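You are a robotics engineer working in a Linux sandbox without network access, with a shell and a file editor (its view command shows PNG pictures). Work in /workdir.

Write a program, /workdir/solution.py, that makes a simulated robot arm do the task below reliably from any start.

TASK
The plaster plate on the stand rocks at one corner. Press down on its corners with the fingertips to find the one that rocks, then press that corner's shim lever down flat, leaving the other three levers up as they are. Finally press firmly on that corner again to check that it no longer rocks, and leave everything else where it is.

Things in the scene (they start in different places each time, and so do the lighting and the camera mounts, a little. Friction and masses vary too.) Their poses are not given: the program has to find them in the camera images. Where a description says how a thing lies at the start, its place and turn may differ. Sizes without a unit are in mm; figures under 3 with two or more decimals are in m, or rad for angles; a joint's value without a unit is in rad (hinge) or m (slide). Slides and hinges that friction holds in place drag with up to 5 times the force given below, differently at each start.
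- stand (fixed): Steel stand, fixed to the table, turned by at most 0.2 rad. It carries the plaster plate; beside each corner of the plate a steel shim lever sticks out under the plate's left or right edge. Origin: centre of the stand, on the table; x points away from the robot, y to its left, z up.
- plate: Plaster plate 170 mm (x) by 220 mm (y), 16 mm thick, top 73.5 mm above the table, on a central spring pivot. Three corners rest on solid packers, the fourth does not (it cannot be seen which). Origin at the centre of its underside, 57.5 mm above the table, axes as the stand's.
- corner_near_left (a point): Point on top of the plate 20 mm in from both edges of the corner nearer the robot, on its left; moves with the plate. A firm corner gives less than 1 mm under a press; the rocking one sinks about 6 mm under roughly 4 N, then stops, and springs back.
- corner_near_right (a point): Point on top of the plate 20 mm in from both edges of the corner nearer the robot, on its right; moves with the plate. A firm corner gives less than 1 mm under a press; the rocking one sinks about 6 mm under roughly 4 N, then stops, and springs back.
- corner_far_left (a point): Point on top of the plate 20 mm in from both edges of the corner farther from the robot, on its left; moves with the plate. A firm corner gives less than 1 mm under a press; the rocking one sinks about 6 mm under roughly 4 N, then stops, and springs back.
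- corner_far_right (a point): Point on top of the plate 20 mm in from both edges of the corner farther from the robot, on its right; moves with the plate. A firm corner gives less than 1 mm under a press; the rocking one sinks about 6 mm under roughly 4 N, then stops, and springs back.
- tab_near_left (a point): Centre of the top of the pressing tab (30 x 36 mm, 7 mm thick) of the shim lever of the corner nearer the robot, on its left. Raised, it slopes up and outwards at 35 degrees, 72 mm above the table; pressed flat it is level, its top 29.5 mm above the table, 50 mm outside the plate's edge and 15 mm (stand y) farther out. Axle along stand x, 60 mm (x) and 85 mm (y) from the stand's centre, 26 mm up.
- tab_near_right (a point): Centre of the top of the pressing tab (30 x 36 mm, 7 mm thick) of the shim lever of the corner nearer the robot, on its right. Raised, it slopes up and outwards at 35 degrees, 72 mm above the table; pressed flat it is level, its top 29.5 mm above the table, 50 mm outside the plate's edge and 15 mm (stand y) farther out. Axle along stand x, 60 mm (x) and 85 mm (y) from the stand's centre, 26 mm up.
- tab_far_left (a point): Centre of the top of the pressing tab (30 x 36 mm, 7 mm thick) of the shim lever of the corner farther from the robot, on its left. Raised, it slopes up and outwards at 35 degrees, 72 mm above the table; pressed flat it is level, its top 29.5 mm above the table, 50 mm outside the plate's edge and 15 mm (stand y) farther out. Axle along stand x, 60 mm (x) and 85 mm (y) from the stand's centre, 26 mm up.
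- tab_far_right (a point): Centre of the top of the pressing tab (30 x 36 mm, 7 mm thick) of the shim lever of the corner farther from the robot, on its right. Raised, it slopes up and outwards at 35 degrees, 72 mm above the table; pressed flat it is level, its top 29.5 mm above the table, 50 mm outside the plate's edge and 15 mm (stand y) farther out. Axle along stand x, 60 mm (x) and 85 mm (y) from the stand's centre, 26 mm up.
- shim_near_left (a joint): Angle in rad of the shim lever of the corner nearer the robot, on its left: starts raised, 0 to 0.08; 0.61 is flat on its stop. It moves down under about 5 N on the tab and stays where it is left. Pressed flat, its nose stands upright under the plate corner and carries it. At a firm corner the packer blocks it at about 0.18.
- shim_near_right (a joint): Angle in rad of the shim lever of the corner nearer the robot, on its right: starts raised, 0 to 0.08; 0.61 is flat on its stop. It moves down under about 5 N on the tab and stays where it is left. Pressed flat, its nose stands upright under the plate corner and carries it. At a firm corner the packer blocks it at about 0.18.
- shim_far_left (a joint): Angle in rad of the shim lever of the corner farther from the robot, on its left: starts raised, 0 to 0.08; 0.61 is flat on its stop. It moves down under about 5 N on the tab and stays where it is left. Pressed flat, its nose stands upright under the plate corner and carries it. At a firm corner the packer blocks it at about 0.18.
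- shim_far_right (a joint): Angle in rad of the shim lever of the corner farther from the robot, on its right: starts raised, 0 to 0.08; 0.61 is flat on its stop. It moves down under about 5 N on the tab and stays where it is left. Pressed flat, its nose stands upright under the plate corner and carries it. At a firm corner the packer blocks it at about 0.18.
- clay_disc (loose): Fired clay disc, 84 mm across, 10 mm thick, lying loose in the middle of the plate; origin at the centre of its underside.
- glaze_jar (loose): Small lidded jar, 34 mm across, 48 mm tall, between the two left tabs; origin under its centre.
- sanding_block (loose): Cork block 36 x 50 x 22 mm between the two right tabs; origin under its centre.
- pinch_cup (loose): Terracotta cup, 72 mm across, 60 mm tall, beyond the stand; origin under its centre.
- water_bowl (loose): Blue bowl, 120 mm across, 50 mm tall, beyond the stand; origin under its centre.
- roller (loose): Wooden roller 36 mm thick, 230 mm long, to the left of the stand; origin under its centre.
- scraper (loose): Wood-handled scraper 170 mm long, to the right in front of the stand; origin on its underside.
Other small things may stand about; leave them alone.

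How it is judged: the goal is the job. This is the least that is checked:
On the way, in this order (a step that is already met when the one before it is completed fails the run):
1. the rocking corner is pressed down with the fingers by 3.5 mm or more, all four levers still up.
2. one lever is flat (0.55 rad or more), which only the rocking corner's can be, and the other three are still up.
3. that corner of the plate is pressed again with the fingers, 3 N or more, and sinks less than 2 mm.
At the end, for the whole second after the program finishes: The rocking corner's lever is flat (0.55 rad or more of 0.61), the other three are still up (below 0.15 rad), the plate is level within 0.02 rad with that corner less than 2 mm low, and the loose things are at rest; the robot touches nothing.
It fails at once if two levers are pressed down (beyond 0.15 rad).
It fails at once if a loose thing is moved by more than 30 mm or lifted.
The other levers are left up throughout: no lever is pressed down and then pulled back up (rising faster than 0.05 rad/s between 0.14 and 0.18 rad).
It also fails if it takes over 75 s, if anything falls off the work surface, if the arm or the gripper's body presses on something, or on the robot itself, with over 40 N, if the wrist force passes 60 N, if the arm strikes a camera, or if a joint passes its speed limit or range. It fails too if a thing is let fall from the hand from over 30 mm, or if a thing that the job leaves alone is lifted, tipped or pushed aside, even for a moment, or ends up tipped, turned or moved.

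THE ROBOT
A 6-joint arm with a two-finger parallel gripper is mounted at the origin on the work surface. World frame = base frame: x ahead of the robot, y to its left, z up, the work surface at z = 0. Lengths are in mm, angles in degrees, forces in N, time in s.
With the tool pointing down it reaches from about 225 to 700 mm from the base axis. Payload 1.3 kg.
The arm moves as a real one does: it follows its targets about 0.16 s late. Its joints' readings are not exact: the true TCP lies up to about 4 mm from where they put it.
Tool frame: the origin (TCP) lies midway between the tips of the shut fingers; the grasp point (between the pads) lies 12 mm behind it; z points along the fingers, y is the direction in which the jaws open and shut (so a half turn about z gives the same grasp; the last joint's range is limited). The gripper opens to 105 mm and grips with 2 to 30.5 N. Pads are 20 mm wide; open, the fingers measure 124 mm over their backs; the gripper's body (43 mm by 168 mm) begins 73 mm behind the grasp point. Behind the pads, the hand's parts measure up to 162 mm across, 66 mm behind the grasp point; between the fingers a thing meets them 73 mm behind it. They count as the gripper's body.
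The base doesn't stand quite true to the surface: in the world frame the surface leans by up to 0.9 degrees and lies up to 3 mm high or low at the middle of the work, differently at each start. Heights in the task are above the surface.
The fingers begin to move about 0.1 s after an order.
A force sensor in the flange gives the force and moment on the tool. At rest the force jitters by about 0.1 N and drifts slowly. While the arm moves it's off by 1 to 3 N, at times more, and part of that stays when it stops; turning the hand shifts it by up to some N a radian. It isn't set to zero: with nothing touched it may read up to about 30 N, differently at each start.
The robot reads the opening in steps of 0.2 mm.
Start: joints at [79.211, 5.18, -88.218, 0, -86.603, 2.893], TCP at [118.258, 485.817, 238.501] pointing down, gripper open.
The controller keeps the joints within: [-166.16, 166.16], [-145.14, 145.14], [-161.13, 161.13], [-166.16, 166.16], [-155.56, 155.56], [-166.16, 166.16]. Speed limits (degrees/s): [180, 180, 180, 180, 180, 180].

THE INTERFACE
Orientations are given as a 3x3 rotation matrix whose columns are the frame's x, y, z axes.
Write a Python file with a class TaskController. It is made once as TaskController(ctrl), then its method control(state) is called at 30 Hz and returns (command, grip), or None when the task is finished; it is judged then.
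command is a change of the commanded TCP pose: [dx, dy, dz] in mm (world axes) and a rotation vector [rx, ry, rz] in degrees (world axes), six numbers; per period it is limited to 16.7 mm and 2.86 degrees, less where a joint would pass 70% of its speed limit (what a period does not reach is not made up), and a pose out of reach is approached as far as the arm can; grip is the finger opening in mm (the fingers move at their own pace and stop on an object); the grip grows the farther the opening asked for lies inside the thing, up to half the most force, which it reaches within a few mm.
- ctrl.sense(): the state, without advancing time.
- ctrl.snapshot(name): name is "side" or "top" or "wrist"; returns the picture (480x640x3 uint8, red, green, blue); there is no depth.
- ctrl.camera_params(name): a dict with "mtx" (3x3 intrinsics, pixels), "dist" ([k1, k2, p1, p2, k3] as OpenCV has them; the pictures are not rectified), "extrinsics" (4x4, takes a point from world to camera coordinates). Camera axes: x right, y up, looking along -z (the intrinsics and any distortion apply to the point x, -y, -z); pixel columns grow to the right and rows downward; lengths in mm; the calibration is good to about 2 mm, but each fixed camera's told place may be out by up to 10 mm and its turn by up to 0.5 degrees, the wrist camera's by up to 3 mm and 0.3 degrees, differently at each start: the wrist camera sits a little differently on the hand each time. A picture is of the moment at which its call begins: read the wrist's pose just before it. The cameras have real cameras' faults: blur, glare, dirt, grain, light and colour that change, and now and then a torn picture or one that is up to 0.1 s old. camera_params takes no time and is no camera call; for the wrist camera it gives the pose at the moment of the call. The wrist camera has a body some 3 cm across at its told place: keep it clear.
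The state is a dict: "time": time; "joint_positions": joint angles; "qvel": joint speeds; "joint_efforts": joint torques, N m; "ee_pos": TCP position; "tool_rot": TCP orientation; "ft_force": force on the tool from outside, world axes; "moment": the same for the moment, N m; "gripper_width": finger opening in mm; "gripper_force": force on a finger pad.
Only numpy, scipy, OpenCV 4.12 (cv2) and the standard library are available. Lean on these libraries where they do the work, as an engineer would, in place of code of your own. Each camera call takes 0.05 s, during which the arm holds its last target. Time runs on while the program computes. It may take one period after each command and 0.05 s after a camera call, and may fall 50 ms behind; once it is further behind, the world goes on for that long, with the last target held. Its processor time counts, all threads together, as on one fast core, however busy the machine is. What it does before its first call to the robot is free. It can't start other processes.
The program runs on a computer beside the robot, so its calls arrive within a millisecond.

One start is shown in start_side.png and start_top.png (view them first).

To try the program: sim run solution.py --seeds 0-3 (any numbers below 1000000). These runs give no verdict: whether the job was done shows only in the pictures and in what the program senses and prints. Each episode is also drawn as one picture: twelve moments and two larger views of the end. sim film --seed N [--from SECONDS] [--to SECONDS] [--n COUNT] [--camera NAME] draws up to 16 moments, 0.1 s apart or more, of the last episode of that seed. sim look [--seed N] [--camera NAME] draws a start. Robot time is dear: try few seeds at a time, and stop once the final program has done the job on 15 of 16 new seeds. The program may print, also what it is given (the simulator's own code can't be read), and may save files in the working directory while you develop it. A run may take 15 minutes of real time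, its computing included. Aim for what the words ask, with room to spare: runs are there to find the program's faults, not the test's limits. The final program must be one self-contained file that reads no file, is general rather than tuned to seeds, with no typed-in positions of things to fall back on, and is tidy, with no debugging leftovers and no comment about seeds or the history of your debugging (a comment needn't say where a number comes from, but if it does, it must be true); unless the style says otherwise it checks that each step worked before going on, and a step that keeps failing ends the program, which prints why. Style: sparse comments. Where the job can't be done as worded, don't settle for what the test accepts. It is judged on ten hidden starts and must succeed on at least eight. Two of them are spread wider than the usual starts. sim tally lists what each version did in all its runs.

View /workdir/start_side.png

View /workdir/start_top.png

```bash
cd /workdir; ls -la; sim --help; sim run --help; sim look --help; sim film --help; nproc; python3 -c "import cv2,scipy;print(cv2.__version__,scipy.__version__)"
```

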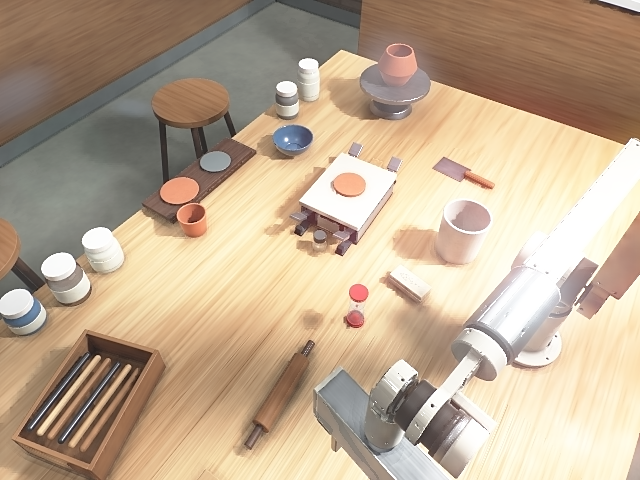

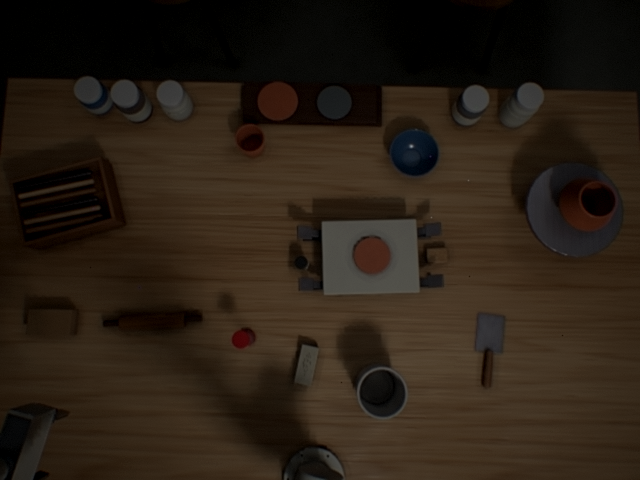

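```text
total 744
drwxr-xr-x  3 agent agent   4096 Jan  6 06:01 .
drwxr-xr-x 23 root  root    4096 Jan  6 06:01 ..
drwxr-xr-x  2 agent agent   4096 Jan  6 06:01 pics
-rw-r--r--  1 agent agent 429775 Jan  1  1970 start_side.png
-rw-r--r--  1 agent agent 315796 Jan  1  1970 start_top.png
usage: sim [-h] {run,look,film,tally} ...

positional arguments:
  {run,look,film,tally}

options:
  -h, --help            show this help message and exit
usage: sim run [-h] [--seeds SEEDS] [--film] program

positional arguments:
  program

options:
  -h, --help     show this help message and exit
  --seeds SEEDS
  --film
usage: sim look [-h] [--seed SEED] [--camera CAMERA]

options:
  -h, --help       show this help message and exit
  --seed SEED
  --camera CAMERA
usage: sim film [-h] [--seed SEED] [--from START] [--to STOP] [--n N]
                [--camera CAMERA]

options:
  -h, --help       show this help message and exit
  --seed SEED
  --from START
  --to STOP
  --n N
  --camera CAMERA
4
4.12.0 1.16.1
```

```bash
cd /workdir; for s in 1 2 3 4 5 6; do sim look --seed $s --camera top; done; sim look --seed 1 --camera wrist; sim look --seed 1; ls -la pics .
```

```text
picture: /workdir/pics/look_1.png
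picture: /workdir/pics/look_2.png
picture: /workdir/pics/look_3.png
picture: /workdir/pics/look_4.png
picture: /workdir/pics/look_5.png
picture: /workdir/pics/look_6.png
picture: /workdir/pics/look_7.png
picture: /workdir/pics/look_8.png
.:
total 744
drwxr-xr-x  3 agent agent   4096 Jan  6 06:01 .
drwxr-xr-x 23 root  root    4096 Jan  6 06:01 ..
drwxr-xr-x  2 agent agent   4096 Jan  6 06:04 pics
-rw-r--r--  1 agent agent 429775 Jan  1  1970 start_side.png
-rw-r--r--  1 agent agent 315796 Jan  1  1970 start_top.png

pics:
total 2876
drwxr-xr-x 2 agent agent   4096 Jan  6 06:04 .
drwxr-xr-x 3 agent agent   4096 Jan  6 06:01 ..
-rw-r--r-- 1 agent agent 332507 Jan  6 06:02 look_1.png
-rw-r--r-- 1 agent agent 428936 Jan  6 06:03 look_2.png
-rw-r--r-- 1 agent agent 375863 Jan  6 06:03 look_3.png
-rw-r--r-- 1 agent agent 340779 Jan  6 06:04 look_4.png
-rw-r--r-- 1 agent agent 340819 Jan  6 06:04 look_5.png
-rw-r--r-- 1 agent agent 445756 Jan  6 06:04 look_6.png
-rw-r--r-- 1 agent agent 203861 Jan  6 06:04 look_7.png
-rw-r--r-- 1 agent agent 452939 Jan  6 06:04 look_8.png
```

```bash
cd /workdir; python3 -c "
import cv2,numpy as np
a=[cv2.imread(f'pics/look_{i}.png') for i in range(1,9)]
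print([x.shape for x in a])
cv2.imwrite('m.png',np.vstack([np.hstack(a[i:i+2]) for i in (0,2,4,6)]))"
```

View /workdir/m.png

```text
[(480, 640, 3), (480, 640, 3), (480, 640, 3), (480, 640, 3), (480, 640, 3), (480, 640, 3), (480, 640, 3), (480, 640, 3)]
```

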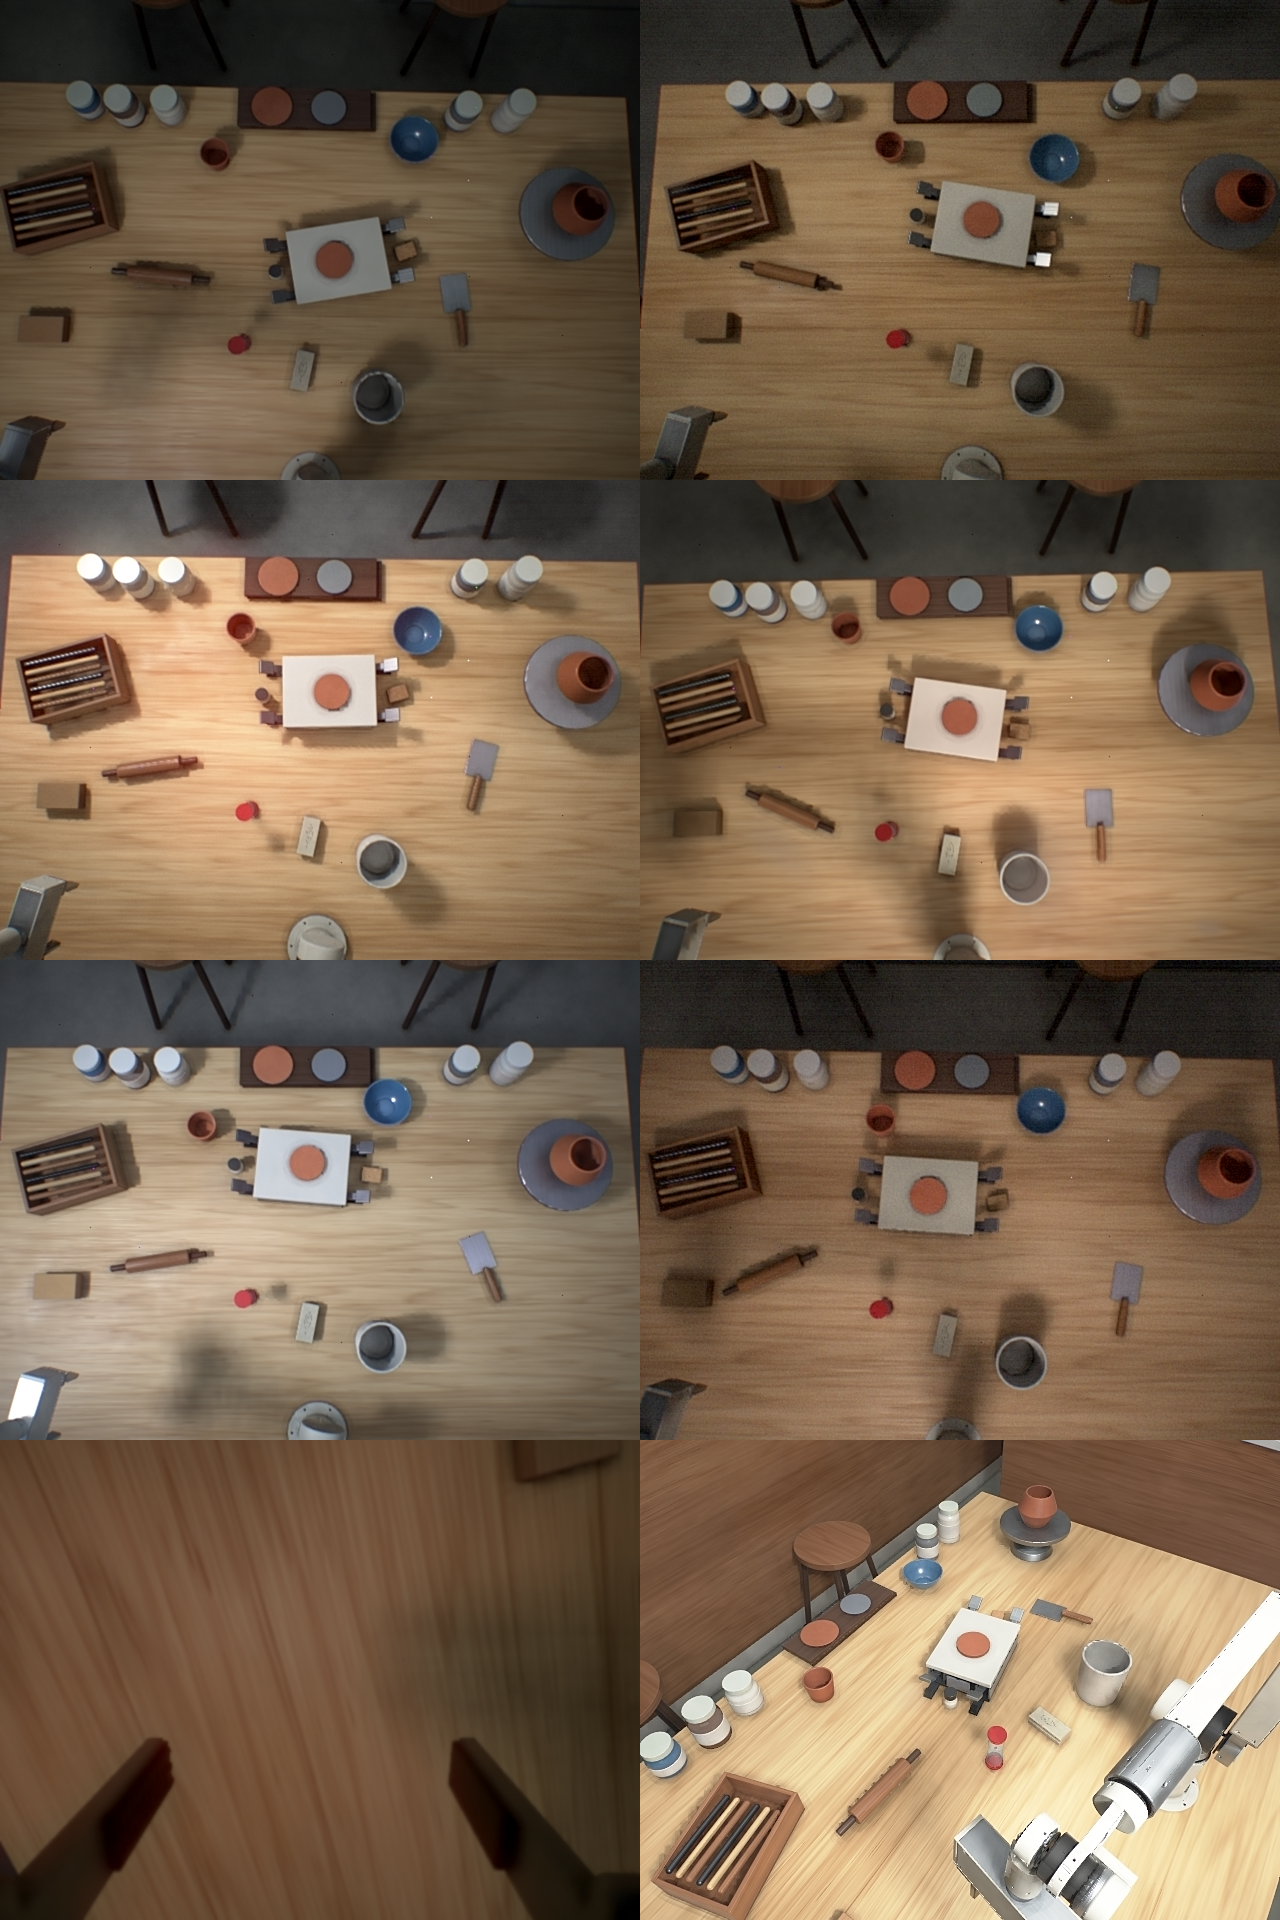

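```bash
cd /workdir; mkdir -p d; cat > p0.py <<'E'
import numpy as np, cv2, pickle, time
np.set_printoptions(precision=3,suppress=True)
class TaskController:
    def __init__(s,c):
        s.c=c
        st=c.sense(); print(st)
        D={}
        for n in('top','side','wrist'):
            p=c.camera_params(n); print(n,p); print(np.linalg.inv(p['extrinsics']))
            D[n]=(c.snapshot(n),p)
        T=np.eye(4);T[:3,:3]=st['tool_rot'];T[:3,3]=st['ee_pos']
        print(np.linalg.inv(T)@np.linalg.inv(p['extrinsics']))
        pickle.dump(D,open('d/p0.pk','wb'))
    def control(s,st): return None
E
sim run p0.py --seeds 1
```

```text
seed 1: ran (1.66 s, 0.21 s of it while the program computed)
  peaks (forces smoothed over 0.04 s; joint_speed as a share of its limit): {'wrist_N': 0.01, 'joint_speed': 0.0}
  printed:
    {'time': 0.0, 'joint_positions': array([ 79.212,   5.211, -88.225,   0.007, -86.603,   2.894]), 'qvel': array([ 0.002,  0.035, -0.073, -0.012,  0.237,  0.095]), 'joint_efforts': array([ -0.094, -11.749,  10.204,  -0.375,   0.031,   0.023]), 'ee_pos': array([118.215, 485.797, 238.168]), 'tool_rot': array([[ 0.237,  0.972, -0.   ],
           [ 0.972, -0.237, -0.001],
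           [-0.001, -0.   , -1.   ]]), 'ft_force': array([ 0.567, -4.125, -1.805]), 'moment': array([-0.039,  0.018, -0.04 ]), 'gripper_force': 0.0, 'gripper_width': 105.135}
    top {'mtx': array([[536.05,   0.  , 319.5 ],
           [  0.  , 536.05, 239.5 ],
           [  0.  ,   0.  ,   1.  ]]), 'dist': array([0., 0., 0., 0., 0.]), 'extrinsics': array([[    0.015,    -1.   ,     0.022,    -9.796],
           [    0.991,     0.017,     0.133,  -550.429],
           [   -0.133,     0.02 ,     0.991, -1226.644],
           [    0.   ,     0.   ,     0.   ,     1.   ]])}
    [[   0.015    0.991   -0.133  381.836]
     [  -1.       0.017    0.02    24.349]
     [   0.022    0.133    0.991 1288.927]
     [   0.       0.       0.       1.   ]]
    side {'mtx': array([[487.3,   0. , 311.8],
           [  0. , 487.3, 209.8],
           [  0. ,   0. ,   1. ]]), 'dist': array([ 0.16, -0.22,  0.  ,  0.  ,  0.  ]), 'extrinsics': array([[   -0.826,    -0.564,     0.011,   439.822],
           [    0.422,    -0.605,     0.675,  -277.109],
           [   -0.374,     0.562,     0.737, -1052.31 ],
           [    0.   ,     0.   ,     0.   ,     1.   ]])}
    [[ -0.826   0.422  -0.374  86.5  ]
     [ -0.564  -0.605   0.562 672.109]
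     [  0.011   0.675   0.737 958.32 ]
     [  0.      0.      0.      1.   ]]
    wrist {'mtx': array([[422.933,   0.   , 319.1  ],
           [  0.   , 422.933, 233.367],
           [  0.   ,   0.   ,   1.   ]]), 'dist': array([0.023, 0.   , 0.   , 0.   , 0.   ]), 'extrinsics': array([[   0.971,   -0.237,    0.   ,   -0.151],
           [   0.227,    0.928,   -0.295, -439.21 ],
           [   0.07 ,    0.286,    0.956, -535.982],
           [   0.   ,    0.   ,    0.   ,    1.   ]])}
    [[  0.971   0.227   0.07  137.096]
     [ -0.237   0.928   0.286 561.154]
     [  0.     -0.295   0.956 382.744]
     [  0.      0.      0.      1.   ]]
    [[  -0.001    0.956    0.294   77.587]
     [   1.       0.001   -0.       0.509]
     [  -0.       0.294   -0.956 -144.628]
     [   0.       0.       0.       1.   ]]
1 run
```

```bash
cd /workdir; cat > p1.py <<'E'
import numpy as np, cv2, pickle, time
from scipy.spatial.transform import Rotation as Rot
np.set_printoptions(precision=2,suppress=True)
DT=1/30
def project(P,cam):
    E=cam['extrinsics']; q=(np.asarray(P,float).reshape(-1,3)@E[:3,:3].T+E[:3,3])*[1,-1,-1]
    x=q[:,:2]/q[:,2:]; r2=(x**2).sum(1,keepdims=True); k=cam['dist']
    x=x*(1+k[0]*r2+k[1]*r2**2+k[4]*r2**3)
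    return x@cam['mtx'][:2,:2].T+cam['mtx'][:2,2]
def coarse(img,cam):
    xs=np.arange(200,900,2.5); ys=np.arange(-450,450,2.5)
    X,Y=np.meshgrid(xs,ys,indexing='ij')
    uv=project(np.stack([X,Y,0*X+73.5],-1),cam).reshape(*X.shape,2).astype('f')
    f=cv2.GaussianBlur(img.astype('f'),(0,0),1)+8
    c=cv2.remap(np.log(f[...,0]/f[...,2]),uv,None,cv2.INTER_LINEAR,borderMode=cv2.BORDER_REPLICATE)
    u,v=np.meshgrid(np.arange(-48,49)*2.5,np.arange(-56,57)*2.5,indexing='ij')
    best=(-1,)
    for a in np.arange(-.32,.33,.04):
        x=u*np.cos(a)+v*np.sin(a); y=-u*np.sin(a)+v*np.cos(a)
        t=1-((abs(x)<85)&(abs(y)<110)&(np.hypot(x,y)>42)).astype('f')
        r=cv2.matchTemplate(c,t,cv2.TM_CCOEFF_NORMED); _,m,_,l=cv2.minMaxLoc(r)
        if m>best[0]: best=(m,xs[l[1]+48],ys[l[0]+56],a)
    return best
def down(a): return np.array([[np.cos(a),np.sin(a),0],[np.sin(a),-np.cos(a),0],[0,0,-1]])
class TaskController:
    def __init__(s,c):
        s.c=c; s.g=s.run(); s.log=[]; s.ims=[]; s.tag=''
    def control(s,st):
        s.st=st
        d=next(s.g,None)
        if d is None:
            pickle.dump((s.log,s.ims),open('d/p1_%d.pk'%s.id,'wb')); return None
        s.p=s.p+d[:3]; s.R=Rot.from_rotvec(d[3:],degrees=True).as_matrix()@s.R
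        s.log.append((s.tag,s.p.copy(),st))
        return d,0
    def wait(s,t):
        for _ in range(round(t/DT)): yield np.zeros(6)
    def move(s,p,R=None,v=250):
        d=np.r_[p-s.p,np.zeros(3) if R is None else Rot.from_matrix(R@s.R.T).as_rotvec(degrees=True)]
        n=int(max(np.linalg.norm(d[:3])/v,np.linalg.norm(d[3:])/50,.3)*1.5/DT)
        u=np.linspace(0,1,n+1)
        for w in np.diff(u*u*(3-2*u)): yield d*w
    def snap(s,n):
        st=s.c.sense(); cam=s.c.camera_params(n); im=s.c.snapshot(n); s.ims.append((n,s.tag,im,cam,st)); return im,cam
    def run(s):
        s.p=s.st['ee_pos'].copy(); s.R=s.st['tool_rot'].copy()
        m,x,y,a=coarse(*s.snap('top')); print(m,x,y,a); s.id=int(x)
        s.snap('side')
        yield from s.move(np.array([x-30,y,280]),down(a))
        yield from s.wait(.6); print(s.p,s.st['ee_pos'],s.st['joint_positions'])
        s.snap('wrist'); s.snap('side')
        for sx,sy in((-1,1),(1,1),(1,-1),(-1,-1)):
            c=np.array([x+np.cos(a)*sx*60-np.sin(a)*sy*83,y+np.sin(a)*sx*60+np.cos(a)*sy*83,100])
            s.tag='mv'
            yield from s.move(c); yield from s.move(c-[0,0,14]); yield from s.wait(.5)
            print(s.p,s.st['ee_pos'],s.st['joint_positions'])
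            s.tag='pr%d%d'%(sx,sy); s.snap('wrist')
            f0=s.st['ft_force'][2]
            while s.st['ft_force'][2]-f0<9 and s.p[2]>55: yield np.array([0,0,-.2,0,0,0])
            yield from s.wait(.6); s.snap('wrist'); s.snap('side')
            while s.p[2]<82: yield np.array([0,0,.25,0,0,0])
            yield from s.wait(.4)
            s.tag='mv'
            yield from s.move(c)
E
sim run p1.py --seeds 5; ls d
```

```text
seed 5: ran (41.99 s, 0.46 s of it while the program computed)
  peaks (forces smoothed over 0.04 s; joint_speed as a share of its limit): {'wrist_N': 14.42, 'joint_speed': 0.33}
  printed:
    0.7557778358459473 622.5 27.5 -0.08000000000000013
    [592.5  27.5 280. ] [592.48  27.61 280.35] [  5.11  22.03 -63.5   -0.01 -94.43   9.69]
    [569.32 115.03  86.  ] [569.46 115.04  86.48] [ 13.92  24.24 -84.64  -0.02 -71.07  18.51]
    [688.94 105.44  86.  ] [689.13 105.5   86.7 ] [ 10.78  45.23 -55.03  -0.01 -79.67  15.37]
    [675.68 -60.03  86.  ] [675.79 -60.02  86.64] [ -2.94  41.45 -60.66  -0.01 -77.82   1.64]
    [556.06 -50.44  86.  ] [556.22 -50.42  86.7 ] [ -2.59  20.51 -89.4   -0.   -70.02   1.99]
seed 5 drawn, picture: /workdir/pics/film_2_5.png
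1 run
p0.pk
p1_622.pk
```

```bash
cd /workdir; python3 -c "import matplotlib" ; cat > v1.py <<'E'
import pickle,cv2,numpy as np,sys
np.set_printoptions(precision=2,suppress=True,linewidth=150)
log,ims=pickle.load(open('d/p1_622.pk','rb'))
a=[i[2][...,::-1] for i in ims]
cv2.imwrite('m.png',np.vstack([np.hstack([a[2],a[3]]),np.hstack([a[5],a[6]]),np.hstack([a[8],a[9]])]))
last=None
for k,(t,p,st) in enumerate(log):
    if t.startswith('pr') and k%3==0: print(t,'%.2f %.2f %.2f'%(st['time'],p[2],st['ee_pos'][2]),st['ft_force'])
E
python3 v1.py
```

View /workdir/m.png

```text
pr-11 7.34 85.60 86.42 [ 3.03 -5.92 -1.  ]
pr-11 7.44 85.00 86.26 [ 3.11 -6.14 -0.77]
pr-11 7.54 84.40 85.79 [ 3.03 -5.95 -0.81]
pr-11 7.64 83.80 85.19 [ 3.39 -5.89 -1.06]
pr-11 7.74 83.20 84.59 [ 3.07 -5.81 -1.12]
pr-11 7.84 82.60 84.00 [ 3.11 -6.19 -1.09]
pr-11 7.94 82.00 83.40 [ 3.42 -5.95 -0.99]
pr-11 8.04 81.40 82.80 [ 3.4 -5.7 -0.8]
pr-11 8.14 80.80 82.20 [ 3.41 -5.91 -1.05]
pr-11 8.24 80.20 81.60 [ 3.21 -5.81 -0.94]
pr-11 8.34 79.60 81.01 [ 3.25 -5.72 -0.81]
pr-11 8.44 79.00 80.40 [ 3.45 -5.86 -0.87]
pr-11 8.54 78.40 79.80 [ 3.49 -5.47 -0.77]
pr-11 8.64 77.80 79.21 [ 3.53 -5.68 -0.78]
pr-11 8.74 77.20 78.61 [ 3.71 -5.94 -0.8 ]
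pr-11 8.84 76.60 78.01 [ 3.37 -5.86 -0.67]
pr-11 8.94 76.00 77.41 [ 3.27 -5.93 -0.57]
pr-11 9.04 75.40 76.82 [ 3.19 -5.89 -0.77]
pr-11 9.14 74.80 76.21 [ 3.38 -5.97 -0.5 ]
pr-11 9.24 74.20 75.61 [ 3.3  -5.88 -0.23]
pr-11 9.34 73.60 75.01 [ 3.58 -5.71 -0.44]
pr-11 9.44 73.00 74.40 [ 3.27 -5.83 -0.45]
pr-11 9.54 72.40 73.81 [ 3.31 -6.23 -0.7 ]
pr-11 9.64 71.80 73.21 [ 3.43 -6.09 -0.37]
pr-11 9.74 71.20 72.62 [ 3.7  -6.12 -0.57]
pr-11 9.84 70.60 72.35 [ 2.23 -5.82  1.02]
pr-11 9.94 70.00 72.31 [ 0.77 -6.18  3.44]
pr-11 10.04 69.40 72.28 [-1.08 -6.38  6.08]
pr-11 10.14 68.80 72.26 [-2.08 -6.64  7.49]
pr-11 10.24 68.80 72.24 [-3.41 -6.76  9.2 ]
pr-11 10.34 68.80 72.24 [-3.77 -6.95 10.08]
pr-11 10.44 68.80 72.23 [-4.01 -6.96 10.25]
pr-11 10.54 68.80 72.25 [-4.13 -6.86 10.49]
pr-11 10.64 68.80 72.23 [-4.3  -7.   10.24]
pr-11 10.74 68.80 72.24 [-4.25 -6.99 10.26]
pr-11 10.94 69.55 72.23 [-4.15 -7.23 10.1 ]
pr-11 11.04 70.30 72.24 [-4.16 -6.87 10.56]
pr-11 11.14 71.05 72.23 [-4.13 -6.94 10.39]
pr-11 11.24 71.80 72.24 [-3.13 -6.74  9.62]
pr-11 11.34 72.55 72.24 [-1.65 -6.58  8.6 ]
pr-11 11.44 73.30 72.26 [ 0.09 -6.11  7.41]
pr-11 11.54 74.05 72.27 [ 1.51 -5.93  6.25]
pr-11 11.64 74.80 72.28 [ 3.25 -5.39  5.3 ]
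pr-11 11.74 75.55 72.32 [ 4.82 -5.15  3.22]
pr-11 11.84 76.30 72.35 [ 5.55 -5.58  1.37]
pr-11 11.94 77.05 72.36 [ 4.75 -5.54 -0.01]
pr-11 12.04 77.80 72.40 [ 3.6  -5.67 -0.92]
pr-11 12.14 78.55 73.56 [ 3.39 -5.66 -0.57]
pr-11 12.24 79.30 75.87 [ 3.63 -5.91 -0.5 ]
pr-11 12.34 80.05 77.82 [ 2.96 -5.87 -0.89]
pr-11 12.44 80.80 79.16 [ 3.31 -5.91 -1.21]
pr-11 12.54 81.55 80.22 [ 3.42 -6.16 -1.53]
pr-11 12.64 82.05 81.12 [ 3.27 -6.33 -1.27]
pr-11 12.74 82.05 81.89 [ 3.29 -5.75 -1.11]
pr-11 12.84 82.05 82.24 [ 2.98 -5.89 -1.15]
pr-11 12.94 82.05 82.32 [ 3.15 -6.04 -1.08]
pr11 15.19 85.60 86.56 [ 2.76 -5.83 -0.37]
pr11 15.29 85.00 86.34 [ 2.78 -6.08 -0.63]
pr11 15.39 84.40 85.83 [ 3.3  -5.97 -0.97]
pr11 15.49 83.80 85.22 [ 2.92 -5.91 -0.81]
pr11 15.59 83.20 84.60 [ 3.19 -6.1  -0.92]
pr11 15.69 82.60 83.99 [ 3.48 -5.95 -0.74]
pr11 15.79 82.00 83.40 [ 3.28 -5.91 -0.9 ]
pr11 15.89 81.40 82.81 [ 3.07 -6.1  -0.8 ]
pr11 15.99 80.80 82.20 [ 3.05 -6.07 -0.74]
pr11 16.09 80.20 81.59 [ 3.26 -5.84 -0.5 ]
pr11 16.19 79.60 81.00 [ 3.17 -6.1  -1.02]
pr11 16.29 79.00 80.39 [ 3.61 -5.98 -0.9 ]
pr11 16.39 78.40 79.80 [ 3.47 -6.03 -0.93]
pr11 16.49 77.80 79.21 [ 3.54 -5.94 -0.76]
pr11 16.59 77.20 78.60 [ 3.62 -5.9  -1.17]
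pr11 16.69 76.60 78.01 [ 3.46 -5.72 -0.75]
pr11 16.79 76.00 77.41 [ 3.28 -6.09 -0.13]
pr11 16.89 75.40 76.81 [ 3.13 -6.12 -0.57]
pr11 16.99 74.80 76.20 [ 3.49 -5.91 -0.3 ]
pr11 17.09 74.20 75.60 [ 3.32 -5.93 -0.34]
pr11 17.19 73.60 75.02 [ 3.43 -5.99 -0.76]
pr11 17.29 73.00 74.42 [ 3.42 -5.97 -0.58]
pr11 17.39 72.40 73.80 [ 2.95 -5.68 -0.42]
pr11 17.49 71.80 73.21 [ 3.1  -5.92 -0.69]
pr11 17.59 71.20 72.60 [ 3.11 -6.14 -0.93]
pr11 17.69 70.60 72.32 [ 2.17 -6.    0.25]
pr11 17.79 70.00 72.29 [ 1.06 -6.21  2.  ]
pr11 17.89 69.40 72.25 [-0.5  -7.    4.13]
pr11 17.99 68.80 72.23 [-1.5  -6.73  5.99]
pr11 18.09 68.20 72.21 [-2.44 -7.23  7.66]
pr11 18.19 67.80 72.20 [-3.78 -7.11  9.08]
pr11 18.29 67.80 72.18 [-4.66 -7.36 10.09]
pr11 18.39 67.80 72.16 [-4.94 -7.5  10.41]
pr11 18.49 67.80 72.17 [-5.07 -7.34 10.55]
pr11 18.59 67.80 72.18 [-4.95 -7.42 10.5 ]
pr11 18.69 67.80 72.19 [-5.08 -7.4  10.56]
pr11 18.79 68.05 72.18 [-4.89 -7.48 10.75]
pr11 18.99 68.80 72.17 [-5.16 -7.74 10.5 ]
pr11 19.09 69.55 72.17 [-5.08 -7.41 10.59]
pr11 19.19 70.30 72.17 [-5.17 -7.46 10.56]
pr11 19.29 71.05 72.17 [-4.13 -7.34 10.09]
pr11 19.39 71.80 72.18 [-2.75 -6.75  9.43]
pr11 19.49 72.55 72.19 [-1.43 -6.26  8.67]
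pr11 19.59 73.30 72.21 [ 0.28 -5.72  8.07]
pr11 19.69 74.05 72.21 [ 1.46 -5.35  6.96]
pr11 19.79 74.80 72.25 [ 2.89 -4.94  5.1 ]
pr11 19.89 75.55 72.27 [ 4.41 -4.49  2.94]
pr11 19.99 76.30 72.31 [ 5.1  -6.14  0.92]
pr11 20.09 77.05 72.32 [ 3.63 -6.29 -0.53]
pr11 20.19 77.80 72.59 [ 3.5  -5.96 -0.87]
pr11 20.29 78.55 73.59 [ 3.13 -5.91 -1.38]
pr11 20.39 79.30 74.69 [ 3.59 -6.05 -0.97]
pr11 20.49 80.05 76.63 [ 3.69 -5.89 -0.97]
pr11 20.59 80.80 78.54 [ 3.67 -5.82 -1.06]
pr11 20.69 81.55 79.94 [ 3.4  -6.68 -1.51]
pr11 20.79 82.05 81.00 [ 3.23 -6.19 -1.29]
pr11 20.89 82.05 81.83 [ 3.26 -6.11 -0.95]
pr11 20.99 82.05 82.23 [ 3.27 -6.31 -0.78]
pr11 21.09 82.05 82.29 [ 3.3  -6.26 -1.06]
pr1-1 23.64 85.40 86.49 [ 3.31 -6.14 -0.68]
pr1-1 23.74 84.80 86.28 [ 3.01 -6.02 -0.85]
pr1-1 23.84 84.20 85.61 [ 3.23 -6.25 -0.98]
pr1-1 23.94 83.60 84.96 [ 3.14 -6.36 -0.69]
pr1-1 24.04 83.00 84.37 [ 3.34 -6.07 -0.49]
pr1-1 24.14 82.40 83.77 [ 3.22 -6.47 -0.88]
pr1-1 24.24 81.80 83.21 [ 3.14 -6.2  -0.7 ]
pr1-1 24.34 81.20 82.59 [ 3.08 -5.84 -0.63]
pr1-1 24.44 80.60 82.00 [ 3.27 -5.93 -1.17]
pr1-1 24.54 80.00 81.40 [ 3.2  -5.97 -0.92]
pr1-1 24.64 79.40 80.80 [ 3.23 -6.1  -1.23]
pr1-1 24.74 78.80 80.21 [ 3.45 -6.02 -1.14]
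pr1-1 24.84 78.20 79.61 [ 3.48 -6.33 -0.93]
pr1-1 24.94 77.60 79.00 [ 3.62 -6.13 -0.76]
pr1-1 25.04 77.00 78.42 [ 3.19 -6.01 -0.87]
pr1-1 25.14 76.40 77.81 [ 3.59 -6.36 -0.64]
pr1-1 25.24 75.80 77.20 [ 3.47 -6.15 -0.98]
pr1-1 25.34 75.20 76.60 [ 3.36 -6.02 -0.87]
pr1-1 25.44 74.60 76.00 [ 3.45 -6.07 -0.95]
pr1-1 25.54 74.00 75.41 [ 3.08 -5.88 -0.64]
pr1-1 25.64 73.40 74.81 [ 3.67 -6.01 -0.77]
pr1-1 25.74 72.80 74.21 [ 3.1  -5.97 -0.41]
pr1-1 25.84 72.20 73.62 [ 3.52 -6.03 -0.63]
pr1-1 25.94 71.60 73.00 [ 3.13 -6.14 -0.67]
pr1-1 26.04 71.00 72.40 [ 3.21 -5.95 -0.49]
pr1-1 26.14 70.40 71.81 [ 3.14 -5.92 -0.57]
pr1-1 26.24 69.80 71.20 [ 3.43 -5.74 -1.01]
pr1-1 26.34 69.20 70.61 [ 3.46 -5.88 -0.62]
pr1-1 26.44 68.60 70.02 [ 3.52 -5.91 -1.  ]
pr1-1 26.54 68.00 69.56 [ 3.56 -6.16 -0.33]
pr1-1 26.64 67.40 69.12 [ 3.29 -5.84 -0.28]
pr1-1 26.74 66.80 68.64 [ 3.14 -6.33  0.36]
pr1-1 26.84 66.20 68.14 [ 3.09 -6.22  0.8 ]
pr1-1 26.94 65.60 67.63 [ 2.95 -6.32  0.99]
pr1-1 27.04 65.00 67.10 [ 3.12 -6.66  1.25]
pr1-1 27.14 64.40 66.58 [ 3.42 -6.58  2.  ]
pr1-1 27.24 63.80 66.04 [ 3.19 -6.95  2.36]
pr1-1 27.34 63.20 65.61 [ 2.72 -6.96  3.75]
pr1-1 27.44 62.60 65.52 [ 1.7  -7.11  5.06]
pr1-1 27.54 62.00 65.48 [ 0.94 -6.87  6.47]
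pr1-1 27.64 61.40 65.43 [-0.23 -6.71  7.6 ]
pr1-1 27.74 61.00 65.38 [-0.94 -6.95  8.9 ]
pr1-1 27.84 61.00 65.36 [-1.77 -6.63  9.76]
pr1-1 27.94 61.00 65.34 [-2.12 -6.74 10.12]
pr1-1 28.04 61.00 65.32 [-2.33 -6.76 10.46]
pr1-1 28.14 61.00 65.34 [-2.47 -6.59 10.44]
pr1-1 28.24 61.00 65.33 [-2.48 -6.72 10.72]
pr1-1 28.34 61.25 65.33 [-2.16 -6.79 10.46]
pr1-1 28.54 62.00 65.33 [-2.33 -6.57 10.46]
pr1-1 28.64 62.75 65.33 [-2.36 -6.59 10.52]
pr1-1 28.74 63.50 65.34 [-2.44 -6.66 10.4 ]
pr1-1 28.84 64.25 65.35 [-1.19 -6.93 10.13]
pr1-1 28.94 65.00 65.37 [ 0.28 -6.83  9.21]
pr1-1 29.04 65.75 65.41 [ 1.6  -6.99  8.62]
pr1-1 29.14 66.50 65.42 [ 3.23 -7.21  8.1 ]
pr1-1 29.24 67.25 65.46 [ 4.19 -6.97  7.  ]
pr1-1 29.34 68.00 65.53 [ 5.26 -7.4   5.55]
pr1-1 29.44 68.75 65.60 [ 6.31 -7.24  3.98]
pr1-1 29.54 69.50 65.71 [ 7.11 -6.75  2.19]
pr1-1 29.64 70.25 65.98 [ 6.31 -6.14  2.31]
pr1-1 29.74 71.00 66.41 [ 5.63 -6.1   1.92]
pr1-1 29.84 71.75 66.96 [ 5.25 -6.25  1.58]
pr1-1 29.94 72.50 68.06 [ 4.51 -5.85  0.83]
pr1-1 30.04 73.25 69.07 [ 3.89 -5.89 -0.4 ]
pr1-1 30.14 74.00 70.08 [ 3.31 -6.09 -1.24]
pr1-1 30.24 74.75 71.67 [ 3.44 -5.8  -0.98]
pr1-1 30.34 75.50 73.35 [ 3.3  -5.63 -1.15]
pr1-1 30.44 76.25 74.68 [ 3.39 -5.99 -0.76]
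pr1-1 30.54 77.00 75.69 [ 3.75 -5.62 -0.98]
pr1-1 30.64 77.75 76.58 [ 3.57 -5.76 -0.75]
pr1-1 30.74 78.50 77.41 [ 3.68 -5.72 -1.15]
pr1-1 30.84 79.25 78.19 [ 3.37 -6.09 -1.11]
pr1-1 30.94 80.00 78.96 [ 3.36 -5.76 -1.48]
pr1-1 31.04 80.75 79.73 [ 3.42 -5.86 -1.38]
pr1-1 31.14 81.50 80.47 [ 3.22 -5.62 -0.97]
pr1-1 31.24 82.25 81.24 [ 3.33 -6.39 -1.1 ]
pr1-1 31.34 82.25 81.97 [ 3.55 -6.03 -0.92]
pr1-1 31.44 82.25 82.44 [ 3.53 -5.96 -1.07]
pr1-1 31.54 82.25 82.53 [ 3.29 -5.94 -1.1 ]
pr1-1 31.64 82.25 82.55 [ 3.43 -6.13 -1.18]
pr-1-1 33.74 85.80 86.70 [ 3.56 -6.29 -0.98]
pr-1-1 33.89 85.20 86.42 [ 3.38 -6.22 -0.92]
pr-1-1 33.99 84.60 86.01 [ 3.56 -6.07 -0.73]
pr-1-1 34.09 84.00 85.41 [ 3.42 -5.78 -0.47]
pr-1-1 34.19 83.40 84.79 [ 3.48 -5.91 -0.33]
pr-1-1 34.29 82.80 84.20 [ 3.5  -5.82 -0.59]
pr-1-1 34.39 82.20 83.59 [ 3.32 -6.01 -0.69]
pr-1-1 34.49 81.60 83.00 [ 3.54 -5.92 -0.74]
pr-1-1 34.59 81.00 82.40 [ 3.49 -6.05 -0.87]
pr-1-1 34.69 80.40 81.81 [ 3.57 -5.95 -0.8 ]
pr-1-1 34.79 79.80 81.21 [ 3.37 -6.02 -0.95]
pr-1-1 34.89 79.20 80.60 [ 3.23 -6.01 -0.4 ]
pr-1-1 34.99 78.60 80.01 [ 3.52 -5.79 -0.92]
pr-1-1 35.09 78.00 79.40 [ 3.15 -5.8  -0.99]
pr-1-1 35.19 77.40 78.81 [ 3.42 -5.88 -0.93]
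pr-1-1 35.29 76.80 78.22 [ 3.41 -6.15 -0.71]
pr-1-1 35.39 76.20 77.60 [ 3.2  -5.84 -0.79]
pr-1-1 35.49 75.60 77.02 [ 3.46 -5.97 -0.81]
pr-1-1 35.59 75.00 76.41 [ 3.11 -5.94 -0.68]
pr-1-1 35.69 74.40 75.81 [ 3.   -5.82 -0.65]
pr-1-1 35.79 73.80 75.20 [ 3.2  -5.91 -0.88]
pr-1-1 35.89 73.20 74.61 [ 3.14 -5.74 -0.69]
pr-1-1 35.99 72.60 74.00 [ 3.27 -5.89 -0.94]
pr-1-1 36.09 72.00 73.41 [ 3.49 -5.75 -0.76]
pr-1-1 36.19 71.40 72.81 [ 3.61 -5.87 -1.01]
pr-1-1 36.29 70.80 72.20 [ 3.44 -5.67 -0.83]
pr-1-1 36.39 70.20 71.61 [ 3.75 -5.79 -0.55]
pr-1-1 36.49 69.60 71.01 [ 3.64 -5.65 -0.66]
pr-1-1 36.59 69.00 70.40 [ 3.43 -6.11 -0.48]
pr-1-1 36.69 68.40 70.18 [ 2.41 -6.03  1.43]
pr-1-1 36.79 67.80 70.16 [ 0.63 -5.97  3.8 ]
pr-1-1 36.89 67.20 70.13 [-1.02 -6.33  6.07]
pr-1-1 36.99 66.60 70.11 [-2.26 -6.4   7.7 ]
pr-1-1 37.09 66.60 70.11 [-3.17 -6.33  9.12]
pr-1-1 37.19 66.60 70.10 [-3.76 -6.31  9.98]
pr-1-1 37.29 66.60 70.09 [-4.01 -6.25 10.1 ]
pr-1-1 37.39 66.60 70.10 [-4.07 -6.41 10.38]
pr-1-1 37.49 66.60 70.09 [-4.12 -6.42 10.21]
pr-1-1 37.59 66.60 70.08 [-4.35 -6.24 10.29]
pr-1-1 37.79 67.35 70.09 [-4.07 -6.43 10.18]
pr-1-1 37.89 68.10 70.09 [-4.12 -6.41 10.33]
pr-1-1 37.99 68.85 70.08 [-4.13 -6.39 10.32]
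pr-1-1 38.09 69.60 70.09 [-3.31 -6.29  9.69]
pr-1-1 38.19 70.35 70.10 [-1.72 -6.22  8.74]
pr-1-1 38.29 71.10 70.11 [-0.11 -5.99  7.37]
pr-1-1 38.39 71.85 70.12 [ 1.41 -5.76  6.22]
pr-1-1 38.49 72.60 70.13 [ 3.12 -5.66  5.21]
pr-1-1 38.59 73.35 70.14 [ 4.73 -6.12  3.93]
pr-1-1 38.69 74.10 70.17 [ 5.28 -6.36  1.38]
pr-1-1 38.79 74.85 70.18 [ 4.51 -6.01  0.46]
pr-1-1 38.89 75.60 70.26 [ 3.4  -6.16 -1.26]
pr-1-1 38.99 76.35 71.50 [ 3.32 -5.88 -1.13]
pr-1-1 39.09 77.10 73.75 [ 3.33 -6.41 -0.94]
pr-1-1 39.19 77.85 75.65 [ 3.18 -6.23 -0.77]
pr-1-1 39.29 78.60 77.01 [ 3.45 -6.05 -1.1 ]
pr-1-1 39.39 79.35 78.04 [ 3.32 -6.11 -0.82]
pr-1-1 39.49 80.10 78.91 [ 3.11 -6.02 -1.14]
pr-1-1 39.59 80.85 79.76 [ 3.55 -5.75 -0.85]
pr-1-1 39.69 81.60 80.54 [ 3.14 -5.77 -0.94]
pr-1-1 39.79 82.10 81.32 [ 2.9  -5.94 -1.  ]
pr-1-1 39.89 82.10 82.01 [ 3.27 -5.77 -1.17]
pr-1-1 39.99 82.10 82.33 [ 3.24 -6.1  -0.83]
pr-1-1 40.09 82.10 82.40 [ 3.26 -6.12 -1.17]
Traceback (most recent call last):
  File "<string>", line 1, in <module>
    import matplotlib
ModuleNotFoundError: No module named 'matplotlib'
```

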